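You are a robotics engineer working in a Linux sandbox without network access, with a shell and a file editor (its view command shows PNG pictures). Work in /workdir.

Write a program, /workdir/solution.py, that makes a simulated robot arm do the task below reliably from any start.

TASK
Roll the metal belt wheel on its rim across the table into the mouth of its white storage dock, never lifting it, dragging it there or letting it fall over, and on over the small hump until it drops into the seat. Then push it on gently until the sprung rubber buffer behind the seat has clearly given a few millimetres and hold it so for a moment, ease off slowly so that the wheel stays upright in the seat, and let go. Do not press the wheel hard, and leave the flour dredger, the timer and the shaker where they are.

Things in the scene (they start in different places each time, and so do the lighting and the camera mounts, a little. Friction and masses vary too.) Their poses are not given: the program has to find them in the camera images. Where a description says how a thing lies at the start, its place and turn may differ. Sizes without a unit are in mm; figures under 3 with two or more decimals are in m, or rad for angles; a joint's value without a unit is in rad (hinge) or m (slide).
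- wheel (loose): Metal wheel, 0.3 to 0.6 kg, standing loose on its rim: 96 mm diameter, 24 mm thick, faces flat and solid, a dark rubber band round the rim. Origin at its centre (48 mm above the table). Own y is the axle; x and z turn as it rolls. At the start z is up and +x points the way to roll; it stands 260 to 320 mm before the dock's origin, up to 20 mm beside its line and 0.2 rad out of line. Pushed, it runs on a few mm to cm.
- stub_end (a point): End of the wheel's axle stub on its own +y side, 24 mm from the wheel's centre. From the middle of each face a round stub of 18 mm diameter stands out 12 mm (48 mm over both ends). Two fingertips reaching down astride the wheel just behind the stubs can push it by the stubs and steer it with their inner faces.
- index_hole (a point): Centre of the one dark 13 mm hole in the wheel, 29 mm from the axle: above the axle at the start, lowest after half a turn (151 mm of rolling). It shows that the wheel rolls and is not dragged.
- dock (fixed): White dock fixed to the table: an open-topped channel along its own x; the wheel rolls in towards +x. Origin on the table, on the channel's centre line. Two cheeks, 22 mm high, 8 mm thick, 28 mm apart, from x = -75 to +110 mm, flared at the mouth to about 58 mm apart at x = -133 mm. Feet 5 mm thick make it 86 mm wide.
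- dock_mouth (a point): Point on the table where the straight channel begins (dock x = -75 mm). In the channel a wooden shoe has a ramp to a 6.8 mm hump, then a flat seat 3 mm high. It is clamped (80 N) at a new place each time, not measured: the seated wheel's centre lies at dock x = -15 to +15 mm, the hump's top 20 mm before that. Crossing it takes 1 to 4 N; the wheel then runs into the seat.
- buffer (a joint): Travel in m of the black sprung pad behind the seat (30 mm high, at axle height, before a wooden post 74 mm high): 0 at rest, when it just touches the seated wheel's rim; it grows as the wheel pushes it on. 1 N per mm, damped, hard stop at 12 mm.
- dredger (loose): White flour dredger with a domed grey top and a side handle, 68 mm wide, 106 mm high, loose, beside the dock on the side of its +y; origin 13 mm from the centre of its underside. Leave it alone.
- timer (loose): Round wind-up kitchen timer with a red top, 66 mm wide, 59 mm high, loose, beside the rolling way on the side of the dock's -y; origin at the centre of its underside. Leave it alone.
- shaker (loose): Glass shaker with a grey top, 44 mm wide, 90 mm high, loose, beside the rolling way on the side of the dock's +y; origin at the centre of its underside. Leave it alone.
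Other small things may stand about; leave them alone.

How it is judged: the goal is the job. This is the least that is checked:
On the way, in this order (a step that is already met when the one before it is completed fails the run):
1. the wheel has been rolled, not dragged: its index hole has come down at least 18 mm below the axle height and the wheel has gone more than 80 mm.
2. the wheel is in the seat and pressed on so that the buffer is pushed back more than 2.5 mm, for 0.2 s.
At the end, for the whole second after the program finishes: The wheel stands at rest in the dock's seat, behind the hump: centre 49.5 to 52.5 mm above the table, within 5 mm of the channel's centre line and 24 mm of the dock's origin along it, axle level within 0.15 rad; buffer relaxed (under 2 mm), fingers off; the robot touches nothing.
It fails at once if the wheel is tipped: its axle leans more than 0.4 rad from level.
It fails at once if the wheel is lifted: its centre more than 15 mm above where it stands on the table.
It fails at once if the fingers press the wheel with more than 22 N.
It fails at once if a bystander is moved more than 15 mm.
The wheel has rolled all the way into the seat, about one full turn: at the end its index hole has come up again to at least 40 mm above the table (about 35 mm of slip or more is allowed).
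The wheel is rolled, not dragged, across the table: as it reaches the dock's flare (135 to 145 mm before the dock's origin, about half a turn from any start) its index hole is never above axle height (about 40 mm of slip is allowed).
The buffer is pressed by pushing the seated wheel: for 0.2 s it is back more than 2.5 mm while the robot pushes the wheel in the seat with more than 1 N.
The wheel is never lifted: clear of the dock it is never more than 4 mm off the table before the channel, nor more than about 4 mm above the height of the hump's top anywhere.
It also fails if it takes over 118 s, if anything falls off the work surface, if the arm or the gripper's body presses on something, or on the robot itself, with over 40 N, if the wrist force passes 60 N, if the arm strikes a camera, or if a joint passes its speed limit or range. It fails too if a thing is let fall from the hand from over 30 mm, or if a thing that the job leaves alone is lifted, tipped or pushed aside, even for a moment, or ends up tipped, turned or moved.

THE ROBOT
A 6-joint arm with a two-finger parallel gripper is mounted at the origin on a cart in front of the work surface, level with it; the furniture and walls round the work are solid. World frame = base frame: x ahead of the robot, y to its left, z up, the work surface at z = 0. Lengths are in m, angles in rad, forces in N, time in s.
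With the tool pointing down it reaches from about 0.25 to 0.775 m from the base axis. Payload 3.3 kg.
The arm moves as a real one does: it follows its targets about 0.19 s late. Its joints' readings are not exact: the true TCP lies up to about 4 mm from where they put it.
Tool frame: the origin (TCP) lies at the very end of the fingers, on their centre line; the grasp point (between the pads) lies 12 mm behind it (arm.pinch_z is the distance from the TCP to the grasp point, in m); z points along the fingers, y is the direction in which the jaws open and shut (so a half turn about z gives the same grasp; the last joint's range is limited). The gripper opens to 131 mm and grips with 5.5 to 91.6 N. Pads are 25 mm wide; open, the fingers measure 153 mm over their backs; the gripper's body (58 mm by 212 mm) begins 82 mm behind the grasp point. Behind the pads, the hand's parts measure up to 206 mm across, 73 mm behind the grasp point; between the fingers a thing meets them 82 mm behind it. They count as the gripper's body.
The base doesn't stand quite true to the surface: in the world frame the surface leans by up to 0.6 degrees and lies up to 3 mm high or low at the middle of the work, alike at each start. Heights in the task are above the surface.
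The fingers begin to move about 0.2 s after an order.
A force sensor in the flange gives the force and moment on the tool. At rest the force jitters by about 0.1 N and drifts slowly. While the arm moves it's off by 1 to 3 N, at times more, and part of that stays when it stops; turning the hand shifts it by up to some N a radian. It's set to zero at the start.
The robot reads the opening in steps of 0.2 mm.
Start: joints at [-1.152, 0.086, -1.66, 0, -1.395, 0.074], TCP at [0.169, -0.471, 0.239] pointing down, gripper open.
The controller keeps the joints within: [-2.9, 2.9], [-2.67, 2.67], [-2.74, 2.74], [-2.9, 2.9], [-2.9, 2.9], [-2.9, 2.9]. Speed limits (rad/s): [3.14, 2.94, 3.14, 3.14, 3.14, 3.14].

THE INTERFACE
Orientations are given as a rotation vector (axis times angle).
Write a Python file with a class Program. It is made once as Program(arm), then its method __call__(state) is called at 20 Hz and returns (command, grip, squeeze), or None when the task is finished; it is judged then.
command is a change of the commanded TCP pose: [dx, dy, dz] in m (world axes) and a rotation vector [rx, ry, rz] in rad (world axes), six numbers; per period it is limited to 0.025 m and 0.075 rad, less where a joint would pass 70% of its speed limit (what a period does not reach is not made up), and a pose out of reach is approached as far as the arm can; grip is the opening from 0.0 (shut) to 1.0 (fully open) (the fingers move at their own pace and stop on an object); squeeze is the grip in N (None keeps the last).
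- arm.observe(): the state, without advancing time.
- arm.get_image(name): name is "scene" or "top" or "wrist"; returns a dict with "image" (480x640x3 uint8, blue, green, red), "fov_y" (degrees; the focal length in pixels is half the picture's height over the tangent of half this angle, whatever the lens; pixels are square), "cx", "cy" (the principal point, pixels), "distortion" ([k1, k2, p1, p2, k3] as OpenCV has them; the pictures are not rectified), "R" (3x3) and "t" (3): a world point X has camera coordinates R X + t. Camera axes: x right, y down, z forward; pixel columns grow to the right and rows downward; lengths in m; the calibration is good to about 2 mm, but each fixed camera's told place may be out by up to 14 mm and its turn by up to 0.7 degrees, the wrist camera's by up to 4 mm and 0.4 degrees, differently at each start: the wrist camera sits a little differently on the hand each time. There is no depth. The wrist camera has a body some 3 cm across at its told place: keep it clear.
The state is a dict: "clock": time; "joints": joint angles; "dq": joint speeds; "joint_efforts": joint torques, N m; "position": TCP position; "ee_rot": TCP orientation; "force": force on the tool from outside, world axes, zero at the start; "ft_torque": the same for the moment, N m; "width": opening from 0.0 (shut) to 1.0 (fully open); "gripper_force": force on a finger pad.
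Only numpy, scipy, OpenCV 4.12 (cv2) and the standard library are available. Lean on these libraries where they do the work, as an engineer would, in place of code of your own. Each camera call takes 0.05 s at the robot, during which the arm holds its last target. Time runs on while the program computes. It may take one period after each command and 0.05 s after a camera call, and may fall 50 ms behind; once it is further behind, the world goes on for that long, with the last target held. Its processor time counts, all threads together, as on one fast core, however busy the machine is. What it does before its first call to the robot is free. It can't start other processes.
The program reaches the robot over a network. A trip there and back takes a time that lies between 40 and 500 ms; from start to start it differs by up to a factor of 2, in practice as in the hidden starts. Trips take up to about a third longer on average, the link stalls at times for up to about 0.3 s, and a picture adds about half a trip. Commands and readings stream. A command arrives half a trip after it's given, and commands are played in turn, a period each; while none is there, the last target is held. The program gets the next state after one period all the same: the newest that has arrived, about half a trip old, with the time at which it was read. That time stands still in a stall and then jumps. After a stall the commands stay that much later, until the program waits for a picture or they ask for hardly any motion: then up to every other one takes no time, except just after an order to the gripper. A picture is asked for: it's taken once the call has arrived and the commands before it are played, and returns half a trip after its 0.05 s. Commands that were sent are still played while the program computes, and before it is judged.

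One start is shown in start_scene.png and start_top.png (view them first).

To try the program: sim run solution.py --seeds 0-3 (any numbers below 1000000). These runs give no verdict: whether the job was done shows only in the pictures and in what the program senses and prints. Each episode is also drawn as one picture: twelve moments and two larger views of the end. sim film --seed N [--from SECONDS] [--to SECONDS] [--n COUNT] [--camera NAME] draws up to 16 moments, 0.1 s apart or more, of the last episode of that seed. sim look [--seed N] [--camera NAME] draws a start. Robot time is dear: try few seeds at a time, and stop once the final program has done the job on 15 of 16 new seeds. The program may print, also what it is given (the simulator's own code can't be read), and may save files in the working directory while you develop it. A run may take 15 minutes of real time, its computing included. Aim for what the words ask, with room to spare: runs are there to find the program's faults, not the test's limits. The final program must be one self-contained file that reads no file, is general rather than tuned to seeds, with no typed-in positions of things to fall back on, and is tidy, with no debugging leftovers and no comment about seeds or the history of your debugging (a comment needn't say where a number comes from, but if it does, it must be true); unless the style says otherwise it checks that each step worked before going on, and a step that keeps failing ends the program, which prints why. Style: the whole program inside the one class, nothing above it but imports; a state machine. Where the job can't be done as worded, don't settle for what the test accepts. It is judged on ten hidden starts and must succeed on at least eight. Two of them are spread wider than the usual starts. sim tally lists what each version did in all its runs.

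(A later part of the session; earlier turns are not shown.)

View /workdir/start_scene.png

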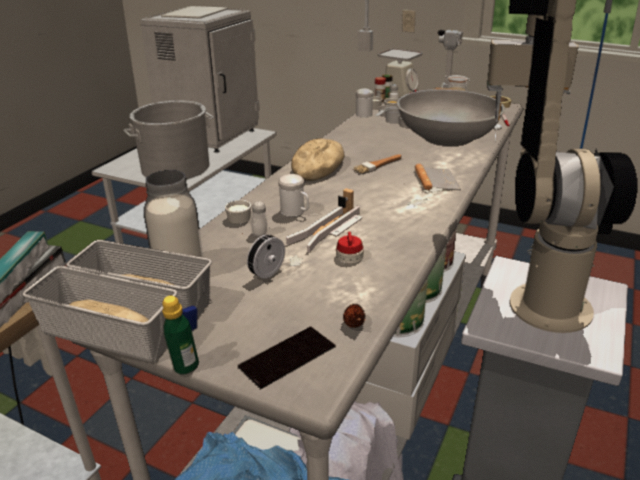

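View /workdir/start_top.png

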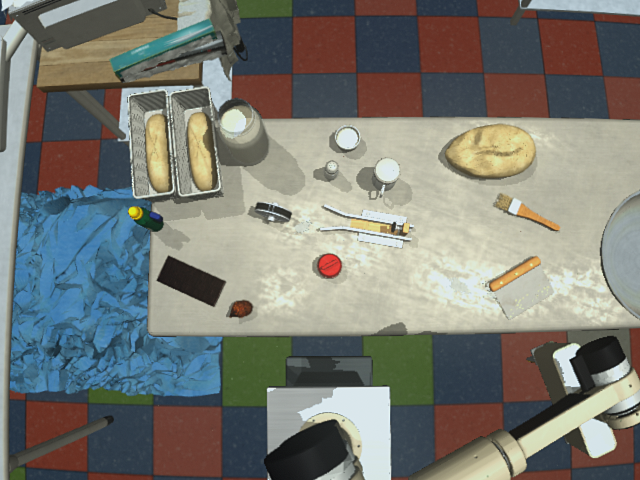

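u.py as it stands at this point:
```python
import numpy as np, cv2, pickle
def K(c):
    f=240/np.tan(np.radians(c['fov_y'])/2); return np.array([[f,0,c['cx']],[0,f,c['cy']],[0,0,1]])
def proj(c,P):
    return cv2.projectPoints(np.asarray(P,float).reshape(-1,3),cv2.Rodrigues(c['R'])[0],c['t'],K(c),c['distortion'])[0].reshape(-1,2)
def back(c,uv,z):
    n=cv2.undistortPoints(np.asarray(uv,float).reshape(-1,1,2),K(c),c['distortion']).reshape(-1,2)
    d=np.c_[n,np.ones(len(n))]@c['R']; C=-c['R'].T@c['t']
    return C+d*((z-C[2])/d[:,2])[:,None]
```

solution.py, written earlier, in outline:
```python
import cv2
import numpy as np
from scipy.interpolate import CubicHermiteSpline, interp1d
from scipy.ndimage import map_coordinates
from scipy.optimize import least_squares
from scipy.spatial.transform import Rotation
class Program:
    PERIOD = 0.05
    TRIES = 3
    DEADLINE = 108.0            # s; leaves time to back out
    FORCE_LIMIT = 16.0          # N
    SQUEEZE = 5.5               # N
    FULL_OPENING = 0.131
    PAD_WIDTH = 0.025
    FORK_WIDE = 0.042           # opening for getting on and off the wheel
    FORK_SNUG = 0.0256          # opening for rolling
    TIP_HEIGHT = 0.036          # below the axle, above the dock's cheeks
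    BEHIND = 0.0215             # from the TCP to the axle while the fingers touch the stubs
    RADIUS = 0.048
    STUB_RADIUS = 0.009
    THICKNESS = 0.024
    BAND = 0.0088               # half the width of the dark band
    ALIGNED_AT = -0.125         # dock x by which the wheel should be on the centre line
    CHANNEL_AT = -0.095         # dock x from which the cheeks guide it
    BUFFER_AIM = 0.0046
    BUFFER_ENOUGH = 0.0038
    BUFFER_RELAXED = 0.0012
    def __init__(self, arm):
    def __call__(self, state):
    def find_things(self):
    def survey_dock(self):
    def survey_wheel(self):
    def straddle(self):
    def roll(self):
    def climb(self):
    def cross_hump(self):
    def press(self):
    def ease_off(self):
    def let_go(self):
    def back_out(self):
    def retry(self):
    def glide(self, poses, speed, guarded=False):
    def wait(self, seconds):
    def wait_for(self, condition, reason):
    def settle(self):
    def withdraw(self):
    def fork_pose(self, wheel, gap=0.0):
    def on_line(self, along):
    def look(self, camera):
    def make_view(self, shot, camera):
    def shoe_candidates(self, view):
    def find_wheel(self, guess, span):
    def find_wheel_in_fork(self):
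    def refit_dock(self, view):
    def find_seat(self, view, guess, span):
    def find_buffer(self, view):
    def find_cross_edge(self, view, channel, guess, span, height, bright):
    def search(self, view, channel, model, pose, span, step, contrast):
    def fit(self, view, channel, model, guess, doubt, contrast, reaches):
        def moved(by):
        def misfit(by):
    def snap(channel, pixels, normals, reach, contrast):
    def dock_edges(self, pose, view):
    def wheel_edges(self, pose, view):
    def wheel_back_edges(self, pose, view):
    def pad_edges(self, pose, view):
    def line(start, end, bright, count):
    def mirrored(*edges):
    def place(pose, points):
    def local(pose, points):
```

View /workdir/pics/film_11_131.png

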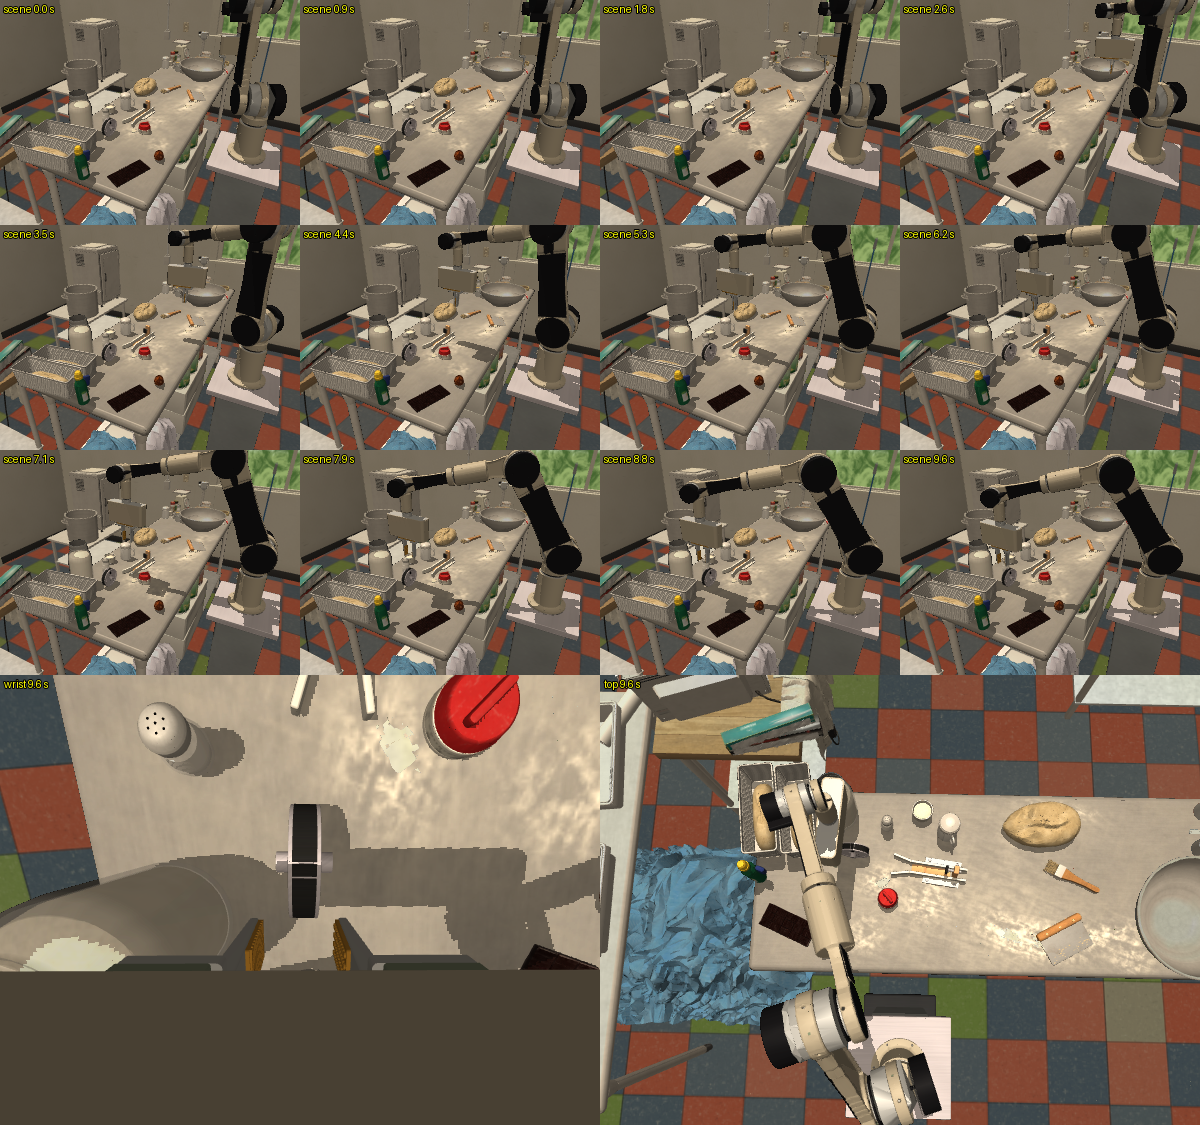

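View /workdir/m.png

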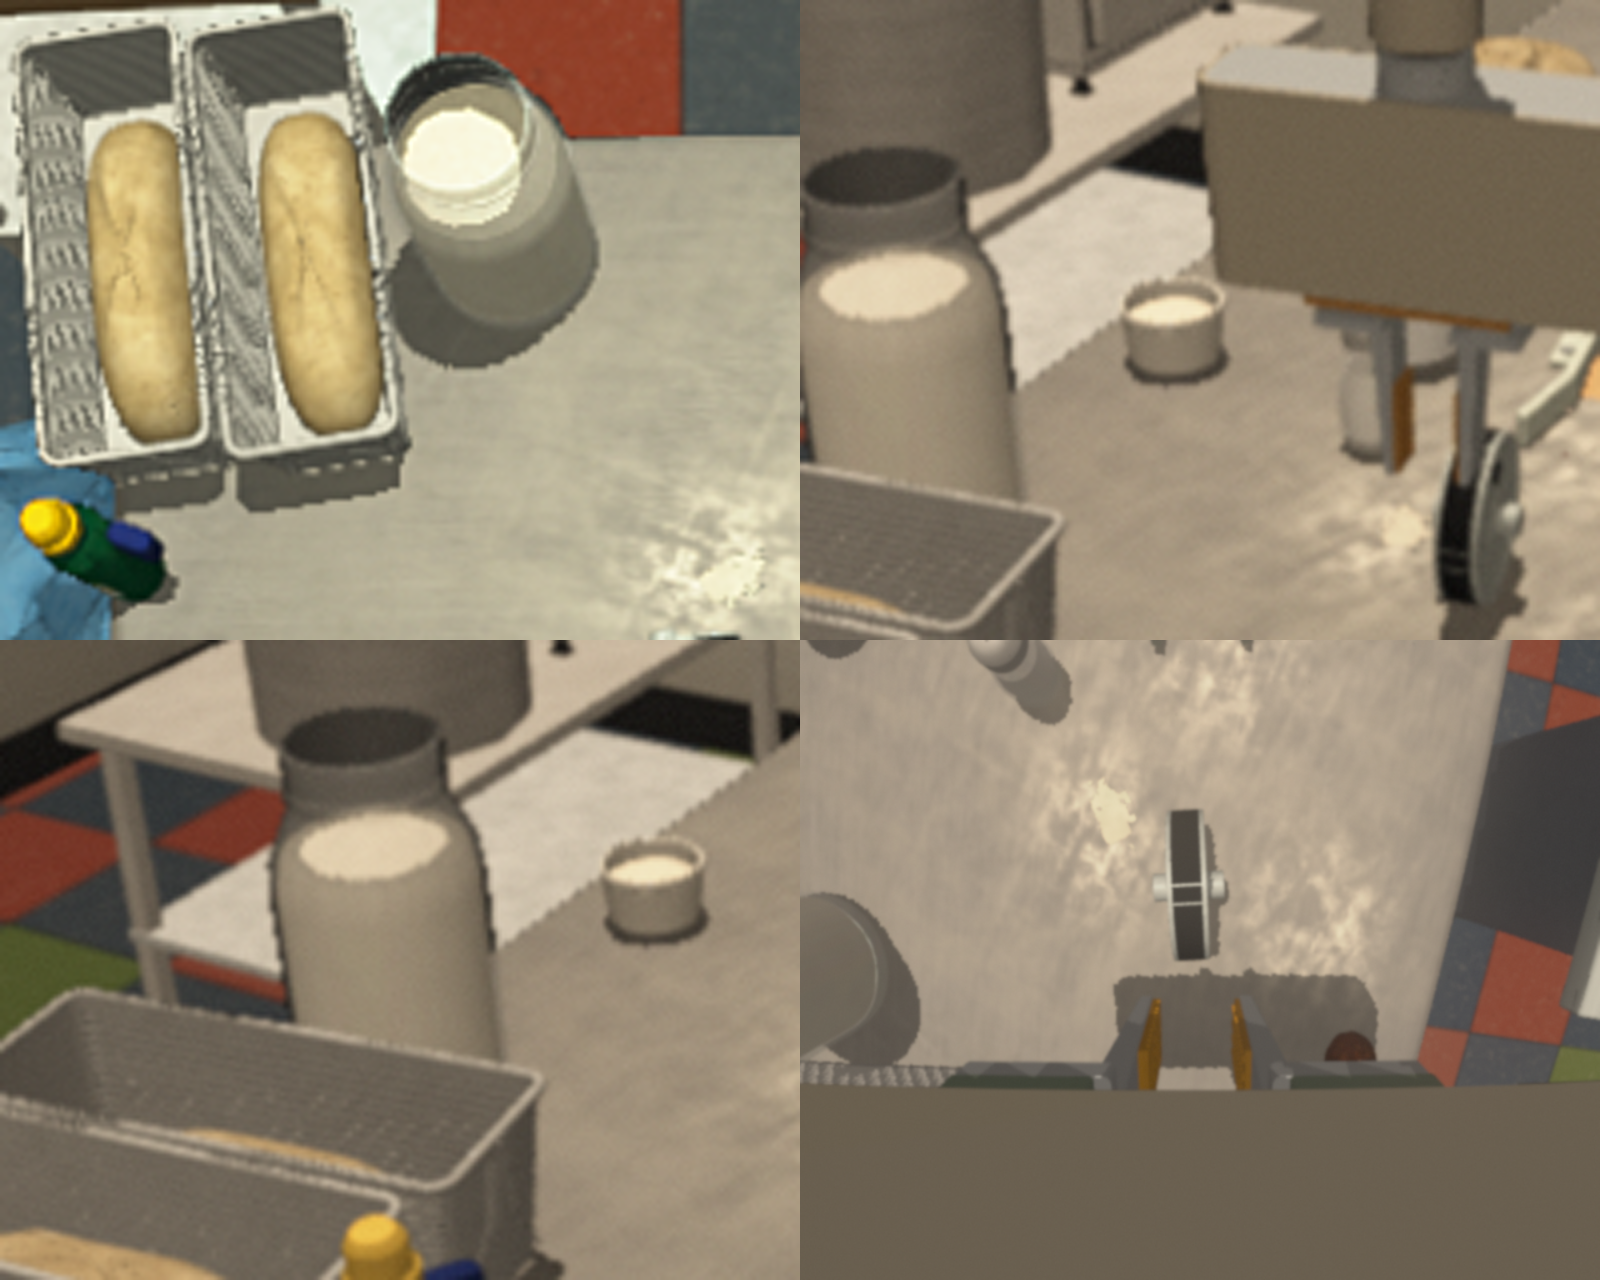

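```bash
cd /workdir; python3 -c "
from u import *
np.set_printoptions(precision=3,suppress=True)
d=pickle.load(open('dat/p0.pkl','rb'))
for z in (.2,.22,.24,.26): print(z,back(d['top'],[224.5,101],z),back(d['scene'],[170,176],z), np.linalg.norm(np.diff(back(d['scene'],[[150,178],[190,174]],z),axis=0)))
print('base',back(d['top'],[[110+600/4,70+255/4],[110+510/4,70+335/4],[110+432/4,70+280/4]],0))
for z in (.08,.1,.12,.14): print(z,back(d['top'],[110+395/4,70+432/4],z),back(d['scene'],[80+538/4,150+(1078-640)/4],z))
print('body',np.linalg.norm(np.diff(back(d['scene'],[[80+278/4,150+260/4],[80+490/4,150+250/4]],.15),axis=0)))
L,_=pickle.load(open('dat/p1.pkl','rb'))
pts=back(L[3],np.array([[880,970],[870,930],[830,895],[865,1020],[810,1045]])*[.8,.75]-[640,480],0);print(pts)
A=np.c_[2*pts[:,:2],np.ones(5)];s=np.linalg.lstsq(A,(pts[:,:2]**2).sum(1),rcond=None)[0];print(s[:2],np.sqrt(s[2]+s[0]**2+s[1]**2))
"; for s in $(seq 148 299); do sim look --seed $s --camera top; done | awk '{print $2}' >> looks.txt; wc -l looks.txt
```

```text
0.2 [[0.798 0.229 0.2  ]] [[0.835 0.18  0.2  ]] 0.08559859654359457
0.22 [[0.789 0.226 0.22 ]] [[0.802 0.215 0.22 ]] 0.08221740711621069
0.24 [[0.781 0.222 0.24 ]] [[0.77  0.251 0.24 ]] 0.07883621768882676
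0.26 [[0.773 0.218 0.26 ]] [[0.737 0.286 0.26 ]] 0.07545502826144278
base [[0.784 0.168 0.   ]
 [0.729 0.229 0.   ]
 [0.769 0.283 0.   ]]
0.08 [[0.643 0.289 0.08 ]] [[0.669 0.266 0.08 ]]
0.1 [[0.638 0.284 0.1  ]] [[0.648 0.292 0.1  ]]
0.12 [[0.633 0.28  0.12 ]] [[0.627 0.318 0.12 ]]
0.14 [[0.628 0.276 0.14 ]] [[0.606 0.344 0.14 ]]
body 0.11021080417461492
[[0.753 0.212 0.   ]
 [0.762 0.18  0.   ]
 [0.798 0.158 0.   ]
 [0.768 0.257 0.   ]
 [0.823 0.289 0.   ]]
[0.821 0.219] 0.06768248259011196
200 looks.txt
```

```bash
cd /workdir; cat > t4.py <<'E'
from u import *
from solution import Program
np.set_printoptions(precision=3,suppress=True,linewidth=150)
p=Program(None)
c=pickle.load(open('dat/p0.pkl','rb'))['top']; ref=c['image'].copy()
g=lambda im: cv2.GaussianBlur(cv2.cvtColor(im,cv2.COLOR_BGR2HSV)[...,1].astype('f4'),(0,0),1)
sift=cv2.SIFT_create(); m=np.zeros((480,640),'u1');m[110:330,140:600]=255
k0,d0=sift.detectAndCompute(ref,m)
rows=[]
for i,f in enumerate(open('looks.txt').read().split()):
    im=cv2.imread(f);k,d=sift.detectAndCompute(im,None)
    mm=[a for a,b in cv2.BFMatcher().knnMatch(d0,d,2) if a.distance<.8*b.distance]
    A,inl=cv2.estimateAffinePartial2D(np.float32([k[a.trainIdx].pt for a in mm]),np.float32([k0[a.queryIdx].pt for a in mm]),ransacReprojThreshold=2)
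    c['image']=im;v=p.make_view(c,'top')
    r=max((p.search(v, "white", p.dock_edges, g, (0.048, 0.006, 0.08), 0.003, 0.15) for g in p.shoe_candidates(v)),key=lambda f:f[0])
    d=r[1];s,w=p.search(v, "light", p.wheel_edges, p.shifted(d,-.29,0,.048), (0.081, 0.06, 0.44), 0.003, 0.6)
    def fix(q):
        o=back(c,np.r_[proj(c,q[:3])[0],1]@A.T,q[2])[0]+[.011,-.016,0]
        return np.r_[o,q[3]-np.arctan2(A[1,0],A[0,0]),0]
    rows.append(np.r_[100+i,r[0],s,fix(d),fix(w),inl.sum()])
np.save('rows.npy',rows)
E
python3 t4.py; cat > t5.py <<'E'
import numpy as np
from solution import Program as P
np.set_printoptions(precision=3,suppress=True,linewidth=150)
R=np.load('rows.npy');print('min scores',np.sort(R[:,1])[:4],np.sort(R[:,2])[:4], R[:,-1].min())
print('dock',R[:,3:8].min(0),R[:,3:8].max(0));print('wheel',R[:,8:13].min(0),R[:,8:13].max(0))
for s in (101,115,116,131): print(s,R[s-100,3:13])
def clear(w,rear,left=.106):
    q=P.local(w,np.array([.80,.212,w[2]]));return np.hypot(max(rear-q[0],q[0]-rear-.1,0),max(q[1]-left,0))-.06
out=[]
for r in R:
    w=r[8:13];out.append([r[0],*w[[0,1,3]],*P.local(r[3:8],w[:3])[:2],w[3]-r[6],clear(w,-.0585),clear(w,-.022),clear(w,.003),clear(w,-.0585,.054)])
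out=np.array(out);print(out[np.argsort(out[:,7])][:22]);print((out[:,7:]<.005).mean(0))
print('j6 max',np.sort(np.arctan2(R[:,9]+.03,R[:,8])-R[:,11])[-5:])
E
python3 t5.py
```

```text
min scores [0.774 0.793 0.802 0.817] [0.726 0.726 0.733 0.74 ] 33.0
dock [ 0.447 -0.335  0.    -1.773  0.   ] [ 0.621 -0.024  0.    -1.375  0.   ]
wheel [ 0.393 -0.052  0.048 -1.935  0.   ] [ 0.667  0.273  0.048 -1.198  0.   ]
101 [ 0.506 -0.123  0.    -1.519  0.     0.513  0.142  0.048 -1.359  0.   ]
115 [ 0.494 -0.082  0.    -1.446  0.     0.463  0.226  0.048 -1.566  0.   ]
116 [ 0.589 -0.239  0.    -1.402  0.     0.534  0.038  0.048 -1.482  0.   ]
131 [ 0.613 -0.096  0.    -1.72   0.     0.667  0.158  0.048 -1.64   0.   ]
[[258.      0.664   0.178  -1.811  -0.264   0.003  -0.08   -0.041  -0.013   0.011   0.01 ]
 [131.      0.667   0.158  -1.64   -0.259   0.015   0.08   -0.036  -0.012   0.011   0.016]
 [249.      0.65    0.187  -1.912  -0.261  -0.015  -0.16   -0.029  -0.002   0.021   0.02 ]
 [145.      0.646   0.143  -1.774  -0.277  -0.009  -0.08   -0.01    0.022   0.046   0.032]
 [209.      0.629   0.152  -1.928  -0.271   0.011  -0.16    0.007   0.04    0.064   0.043]
 [285.      0.629   0.13   -1.759  -0.261  -0.009  -0.      0.011   0.042   0.064   0.052]
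 [266.      0.612   0.196  -1.707  -0.295  -0.006  -0.04    0.019   0.021   0.03    0.071]
 [192.      0.595   0.165  -1.894  -0.277  -0.007  -0.16    0.029   0.054   0.074   0.076]
 [228.      0.596   0.157  -1.819  -0.297  -0.004  -0.16    0.03    0.053   0.072   0.078]
 [204.      0.607   0.136  -1.486  -0.303  -0.019   0.2     0.033   0.04    0.052   0.085]
 [167.      0.597   0.153  -1.55   -0.292  -0.004   0.16    0.038   0.044   0.054   0.09 ]
 [250.      0.593   0.196  -1.562  -0.271  -0.012   0.12    0.041   0.041   0.043   0.093]
 [296.      0.582   0.196  -1.806  -0.295   0.009  -0.08    0.043   0.052   0.064   0.095]
 [283.      0.622   0.082  -1.653  -0.293   0.018   0.12    0.045   0.076   0.099   0.081]
 [156.      0.612   0.108  -1.862  -0.27    0.018  -0.12    0.045   0.079   0.103   0.075]
 [263.      0.604   0.112  -1.371  -0.309  -0.004   0.16    0.046   0.052   0.062   0.098]
 [177.      0.601   0.103  -1.736  -0.305   0.008  -0.16    0.049   0.079   0.101   0.089]
 [100.      0.58    0.184  -1.683  -0.282   0.012   0.08    0.049   0.053   0.063   0.101]
 [161.      0.58    0.233  -1.709  -0.308   0.014  -0.04    0.055   0.055   0.056   0.107]
 [191.      0.574   0.208  -1.746  -0.278  -0.009  -0.12    0.056   0.058   0.065   0.108]
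 [169.      0.596   0.084  -1.412  -0.306   0.011   0.08    0.062   0.077   0.091   0.112]
 [110.      0.565   0.145  -1.747  -0.262  -0.019  -0.16    0.063   0.082   0.098   0.112]]
[0.02  0.015 0.    0.   ]
j6 max [2.209 2.211 2.228 2.234 2.251]
```

```bash
cd /workdir; cat > t6.py <<'E'
from u import *
from solution import Program
import time
np.set_printoptions(precision=3,suppress=True,linewidth=150)
p=Program(None)
c=pickle.load(open('dat/p0.pkl','rb'))['top']
R=np.load('rows.npy')
def jar_edges(pose,view,r=.06):
    eye=p.local(pose,view['eye']);mid=np.arctan2(eye[1],eye[0]);half=np.arccos(r/np.hypot(*eye[:2]))
    e=[[r*np.cos(a),r*np.sin(a),0,np.cos(a),np.sin(a),0] for a in mid+np.linspace(-half,half,24)]
    for a in (mid-half,mid+half):
        o=np.array([np.cos(a),np.sin(a),0]);e.append(p.line(r*o,r*o+(0,0,.15),o,8))
    return np.vstack(e)
rows=[]
for i,f in enumerate(open('looks.txt').read().split()):
    c['image']=cv2.imread(f);v=p.make_view(c,'top')
    r=max((p.search(v, "white", p.dock_edges, g, (0.048, 0.006, 0.08), 0.003, 0.15) for g in p.shoe_candidates(v)),key=lambda f:f[0])
    d=r[1];s,w=p.search(v, "light", p.wheel_edges, p.shifted(d,-.29,0,.048), (0.081, 0.06, 0.44), 0.003, 0.6)
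    t=time.time()
    g=np.r_[.76,.2,0,0,0]
    sj,j=p.search(v,'light',jar_edges,g,(.12,.12,0),.004,.2)
    jl=p.local(d,j[:3]); jw=p.place(R[i,3:8],jl)
    m=(v['red']>.8).astype('u1');n,_,st,ce=cv2.connectedComponentsWithStats(m)
    T=[p.local(d,np.array(v['eye']-(ray:=np.linalg.inv(v['matrix'])@np.r_[q,1])*(v['eye'][2]-.05)/ray[2])) for q,a in zip(ce[1:],st[1:,4]) if 300<a<900]
    T=min(T,key=lambda q:np.hypot(q[0]+.1,q[1]+.12)) if T else [np.nan]*3
    rows.append([100+i,sj,*jw[:2],*T[:2],time.time()-t])
rows=np.array(rows);np.save('jar.npy',rows)
med=np.median(rows[:,2:4],0);e=np.linalg.norm(rows[:,2:4]-med,axis=1);print(med,np.percentile(e,[50,80,90,95,100]),np.percentile(rows[:,1],[0,5,50,100]))
print(rows[e>.012]);print('timer',np.nanpercentile(rows[:,4:6],[0,2,50,98,100],axis=0))
E
python3 t6.py; cat > t7.py <<'E'
import numpy as np
from scipy.interpolate import CubicHermiteSpline as H
from solution import Program as P
np.set_printoptions(precision=3,suppress=True,linewidth=150)
R=np.load('rows.npy');p=P(None);J=np.array([.80,.212,0])
def clear(h):
    q=P.local(h,J);return np.hypot(max(abs(q[0])-.029,0),max(abs(q[1])-.106,0))-.06
out=[]
for r in R:
    d=r[3:8];w=r[8:13];x,y,_=P.local(d,w[:3]);h=w[3]-d[3]
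    path=H([x,-.125],[y,0],[np.tan(h),0]);cs=[clear(p.shifted(w,-.0295,0,0))]
    for a in np.arange(x,-.125,.01):
        q=p.shifted(d,a,path(a),0)+[0,0,0,np.arctan(path(a,1)),0];q=p.shifted(q,-.0215,0,0)+[0,0,0,.064*np.sign(path(a,2)),0];cs.append(clear(q))
    out.append([r[0],x,y,h,cs[0],min(cs),np.sum(np.array(cs)<.012)])
out=np.array(out);print(out[np.argsort(out[:,5])][:14])
E
python3 t7.py
```

```text
[0.793 0.205] [0.015 0.115 0.141 0.144 0.149] [0.314 0.384 0.585 0.866]
[[100.      0.74    0.753   0.178  -0.091  -0.112   0.005]
 [102.      0.707   0.748   0.17   -0.097  -0.109   0.006]
 [103.      0.54    0.79    0.183  -0.066  -0.118   0.005]
 [105.      0.78    0.786   0.191  -0.119  -0.119   0.005]
 [106.      0.441   0.919   0.138  -0.127  -0.119   0.005]
 [107.      0.547   0.749   0.174  -0.128  -0.113   0.005]
 [108.      0.518   0.791   0.173  -0.127  -0.108   0.005]
 [110.      0.391   0.92    0.137  -0.085  -0.118   0.006]
 [111.      0.459   0.922   0.143  -0.109  -0.117   0.006]
 [112.      0.587   0.925   0.144  -0.078  -0.109   0.006]
 [114.      0.744   0.784   0.188  -0.128  -0.119   0.006]
 [119.      0.755   0.781   0.191  -0.083  -0.114   0.005]
 [121.      0.376   0.712   0.289  -0.103  -0.108   0.005]
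 [122.      0.486   0.794   0.185  -0.127  -0.11    0.005]
 [123.      0.415   0.715   0.294  -0.12   -0.113   0.004]
 [126.      0.497   0.796   0.16   -0.1    -0.123   0.005]
 [129.      0.541   0.751   0.237  -0.091  -0.11    0.005]
 [131.      0.54    0.677   0.148  -0.126  -0.116   0.005]
 [135.      0.425   0.701   0.278  -0.066  -0.118   0.005]
 [139.      0.433   0.916   0.141  -0.061  -0.118   0.005]
 [140.      0.362   0.816   0.218  -0.105  -0.117   0.006]
 [141.      0.471   0.926   0.142  -0.071  -0.114   0.006]
 [142.      0.598   0.808   0.198  -0.089  -0.113   0.006]
 [144.      0.591   0.772   0.171  -0.132  -0.109   0.005]
 [148.      0.524   0.741   0.213  -0.114  -0.117   0.005]
 [149.      0.747   0.79    0.192  -0.083  -0.119   0.005]
 [151.      0.432   0.747   0.318  -0.106  -0.122   0.005]
 [154.      0.408   0.707   0.111  -0.101  -0.12    0.005]
 [156.      0.36    0.713   0.288  -0.069  -0.118   0.005]
 [157.      0.472   0.78    0.113  -0.071  -0.109   0.005]
 [161.      0.569   0.75    0.231  -0.093  -0.119   0.006]
 [162.      0.341   0.684   0.196  -0.062  -0.121   0.005]
 [163.      0.538   0.926   0.144  -0.111  -0.115   0.005]
 [164.      0.43    0.924   0.145  -0.072  -0.112   0.005]
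 [165.      0.404   0.81    0.173  -0.095  -0.109   0.004]
 [166.      0.533   0.753   0.225  -0.084  -0.11    0.005]
 [167.      0.643   0.762   0.165  -0.126  -0.115   0.006]
 [168.      0.502   0.799   0.219  -0.128  -0.12    0.005]
 [171.      0.449   0.702   0.195  -0.116  -0.118   0.005]
 [174.      0.491   0.926   0.146  -0.095  -0.116   0.016]
 [175.      0.81    0.758   0.18   -0.074  -0.109   0.009]
 [182.      0.554   0.775   0.161  -0.073  -0.107   0.013]
 [183.      0.324   0.774   0.211  -0.066  -0.11    0.017]
 [184.      0.46    0.926   0.142  -0.124  -0.118   0.011]
 [186.      0.397   0.902   0.138  -0.099  -0.12    0.01 ]
 [187.      0.708   0.807   0.211  -0.074  -0.122   0.012]
 [188.      0.853   0.801   0.214  -0.061  -0.113   0.01 ]
 [192.      0.488   0.92    0.141  -0.132  -0.118   0.011]
 [193.      0.788   0.803   0.216  -0.095  -0.118   0.01 ]
 [195.      0.548   0.792   0.182  -0.086  -0.114   0.017]
 [196.      0.547   0.754   0.215  -0.089  -0.11    0.011]
 [197.      0.521   0.918   0.137  -0.121  -0.111   0.01 ]
 [198.      0.723   0.775   0.188  -0.084  -0.116   0.009]
 [199.      0.314   0.733   0.071  -0.064  -0.112   0.016]
 [203.      0.467   0.716   0.304  -0.07   -0.118   0.02 ]
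 [205.      0.473   0.739   0.314  -0.073  -0.111   0.007]
 [208.      0.67    0.788   0.188  -0.12   -0.111   0.01 ]
 [209.      0.66    0.774   0.215  -0.115  -0.109   0.014]
 [211.      0.345   0.915   0.134  -0.086  -0.116   0.006]
 [215.      0.515   0.746   0.228  -0.092  -0.113   0.007]
 [216.      0.547   0.757   0.233  -0.096  -0.111   0.013]
 [218.      0.48    0.667   0.256  -0.069  -0.111   0.01 ]
 [219.      0.73    0.764   0.197     nan     nan   0.011]
 [220.      0.717   0.762   0.192  -0.113  -0.11    0.021]
 [222.      0.724   0.783   0.186  -0.129  -0.116   0.01 ]
 [223.      0.531   0.917   0.135  -0.099  -0.114   0.011]
 [224.      0.526   0.923   0.142  -0.101  -0.12    0.006]
 [227.      0.745   0.767   0.196  -0.112  -0.117   0.011]
 [228.      0.606   0.75    0.214  -0.137  -0.121   0.009]
 [229.      0.478   0.799   0.215  -0.063  -0.108   0.01 ]
 [230.      0.852   0.802   0.216  -0.109  -0.114   0.008]
 [233.      0.387   0.804   0.219  -0.104  -0.118   0.007]
 [234.      0.39    0.916   0.143  -0.088  -0.109   0.008]
 [235.      0.415   0.821   0.164  -0.126  -0.111   0.007]
 [237.      0.725   0.775   0.182  -0.115  -0.119   0.009]
 [238.      0.42    0.908   0.145  -0.078  -0.11    0.006]
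 [241.      0.5     0.93    0.145  -0.075  -0.112   0.008]
 [242.      0.707   0.788   0.192  -0.089  -0.111   0.009]
 [243.      0.771   0.755   0.195  -0.065  -0.111   0.006]
 [244.      0.688   0.751   0.199  -0.078  -0.116   0.007]
 [245.      0.503   0.79    0.166  -0.126  -0.112   0.006]
 [248.      0.55    0.696   0.259  -0.137  -0.109   0.008]
 [249.      0.482   0.796   0.181  -0.099  -0.116   0.011]
 [250.      0.778   0.803   0.213  -0.09   -0.117   0.014]
 [251.      0.452   0.811   0.178  -0.138  -0.12    0.006]
 [252.      0.773   0.803   0.213  -0.07   -0.114   0.006]
 [254.      0.647   0.775   0.212  -0.131  -0.124   0.008]
 [255.      0.638   0.805   0.208  -0.114  -0.116   0.007]
 [257.      0.411   0.781   0.202  -0.096  -0.11    0.006]
 [258.      0.521   0.717   0.124  -0.134  -0.124   0.006]
 [259.      0.698   0.772   0.2    -0.075  -0.115   0.012]
 [262.      0.681   0.752   0.184  -0.087  -0.11    0.005]
 [264.      0.775   0.766   0.202  -0.107  -0.124   0.007]
 [267.      0.546   0.806   0.208  -0.087  -0.123   0.007]
 [269.      0.522   0.756   0.224  -0.065  -0.116   0.006]
 [271.      0.501   0.92    0.137  -0.124  -0.109   0.007]
 [272.      0.535   0.797   0.217  -0.097  -0.112   0.007]
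 [273.      0.557   0.775   0.221  -0.071  -0.12    0.007]
 [275.      0.683   0.797   0.192  -0.091  -0.118   0.006]
 [277.      0.442   0.801   0.178  -0.097  -0.114   0.007]
 [278.      0.518   0.697   0.181  -0.101  -0.111   0.006]
 [279.      0.459   0.836   0.098  -0.114  -0.107   0.006]
 [280.      0.464   0.924   0.146  -0.111  -0.114   0.014]
 [281.      0.438   0.925   0.138  -0.093  -0.109   0.007]
 [283.      0.384   0.708   0.327  -0.125  -0.119   0.005]
 [285.      0.478   0.797   0.219  -0.071  -0.12    0.006]
 [287.      0.459   0.717   0.29   -0.081  -0.106   0.006]
 [291.      0.434   0.706   0.284  -0.115  -0.122   0.007]
 [292.      0.559   0.921   0.144  -0.074  -0.117   0.02 ]
 [294.      0.81    0.768   0.18   -0.107  -0.121   0.009]
 [296.      0.353   0.731   0.318  -0.128  -0.115   0.011]
 [297.      0.577   0.699   0.144  -0.133  -0.111   0.01 ]
 [298.      0.384   0.715   0.303  -0.11   -0.115   0.008]
 [299.      0.424   0.714   0.299  -0.107  -0.11    0.011]]
timer [[-0.138 -0.125]
 [-0.136 -0.123]
 [-0.099 -0.114]
 [-0.062 -0.107]
 [-0.06  -0.106]]
[[258.     -0.264   0.003  -0.08   -0.041  -0.041   8.   ]
 [131.     -0.259   0.015   0.08   -0.036  -0.036   5.   ]
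 [249.     -0.261  -0.015  -0.16   -0.029  -0.029   9.   ]
 [145.     -0.277  -0.009  -0.08   -0.01   -0.01    5.   ]
 [209.     -0.271   0.011  -0.16    0.007   0.007   2.   ]
 [285.     -0.261  -0.009  -0.      0.011   0.011   1.   ]
 [266.     -0.295  -0.006  -0.04    0.019   0.019   0.   ]
 [192.     -0.277  -0.007  -0.16    0.029   0.029   0.   ]
 [228.     -0.297  -0.004  -0.16    0.03    0.03    0.   ]
 [204.     -0.303  -0.019   0.2     0.033   0.032   0.   ]
 [167.     -0.292  -0.004   0.16    0.038   0.037   0.   ]
 [250.     -0.271  -0.012   0.12    0.041   0.039   0.   ]
 [296.     -0.295   0.009  -0.08    0.043   0.043   0.   ]
 [283.     -0.293   0.018   0.12    0.045   0.045   0.   ]]
```

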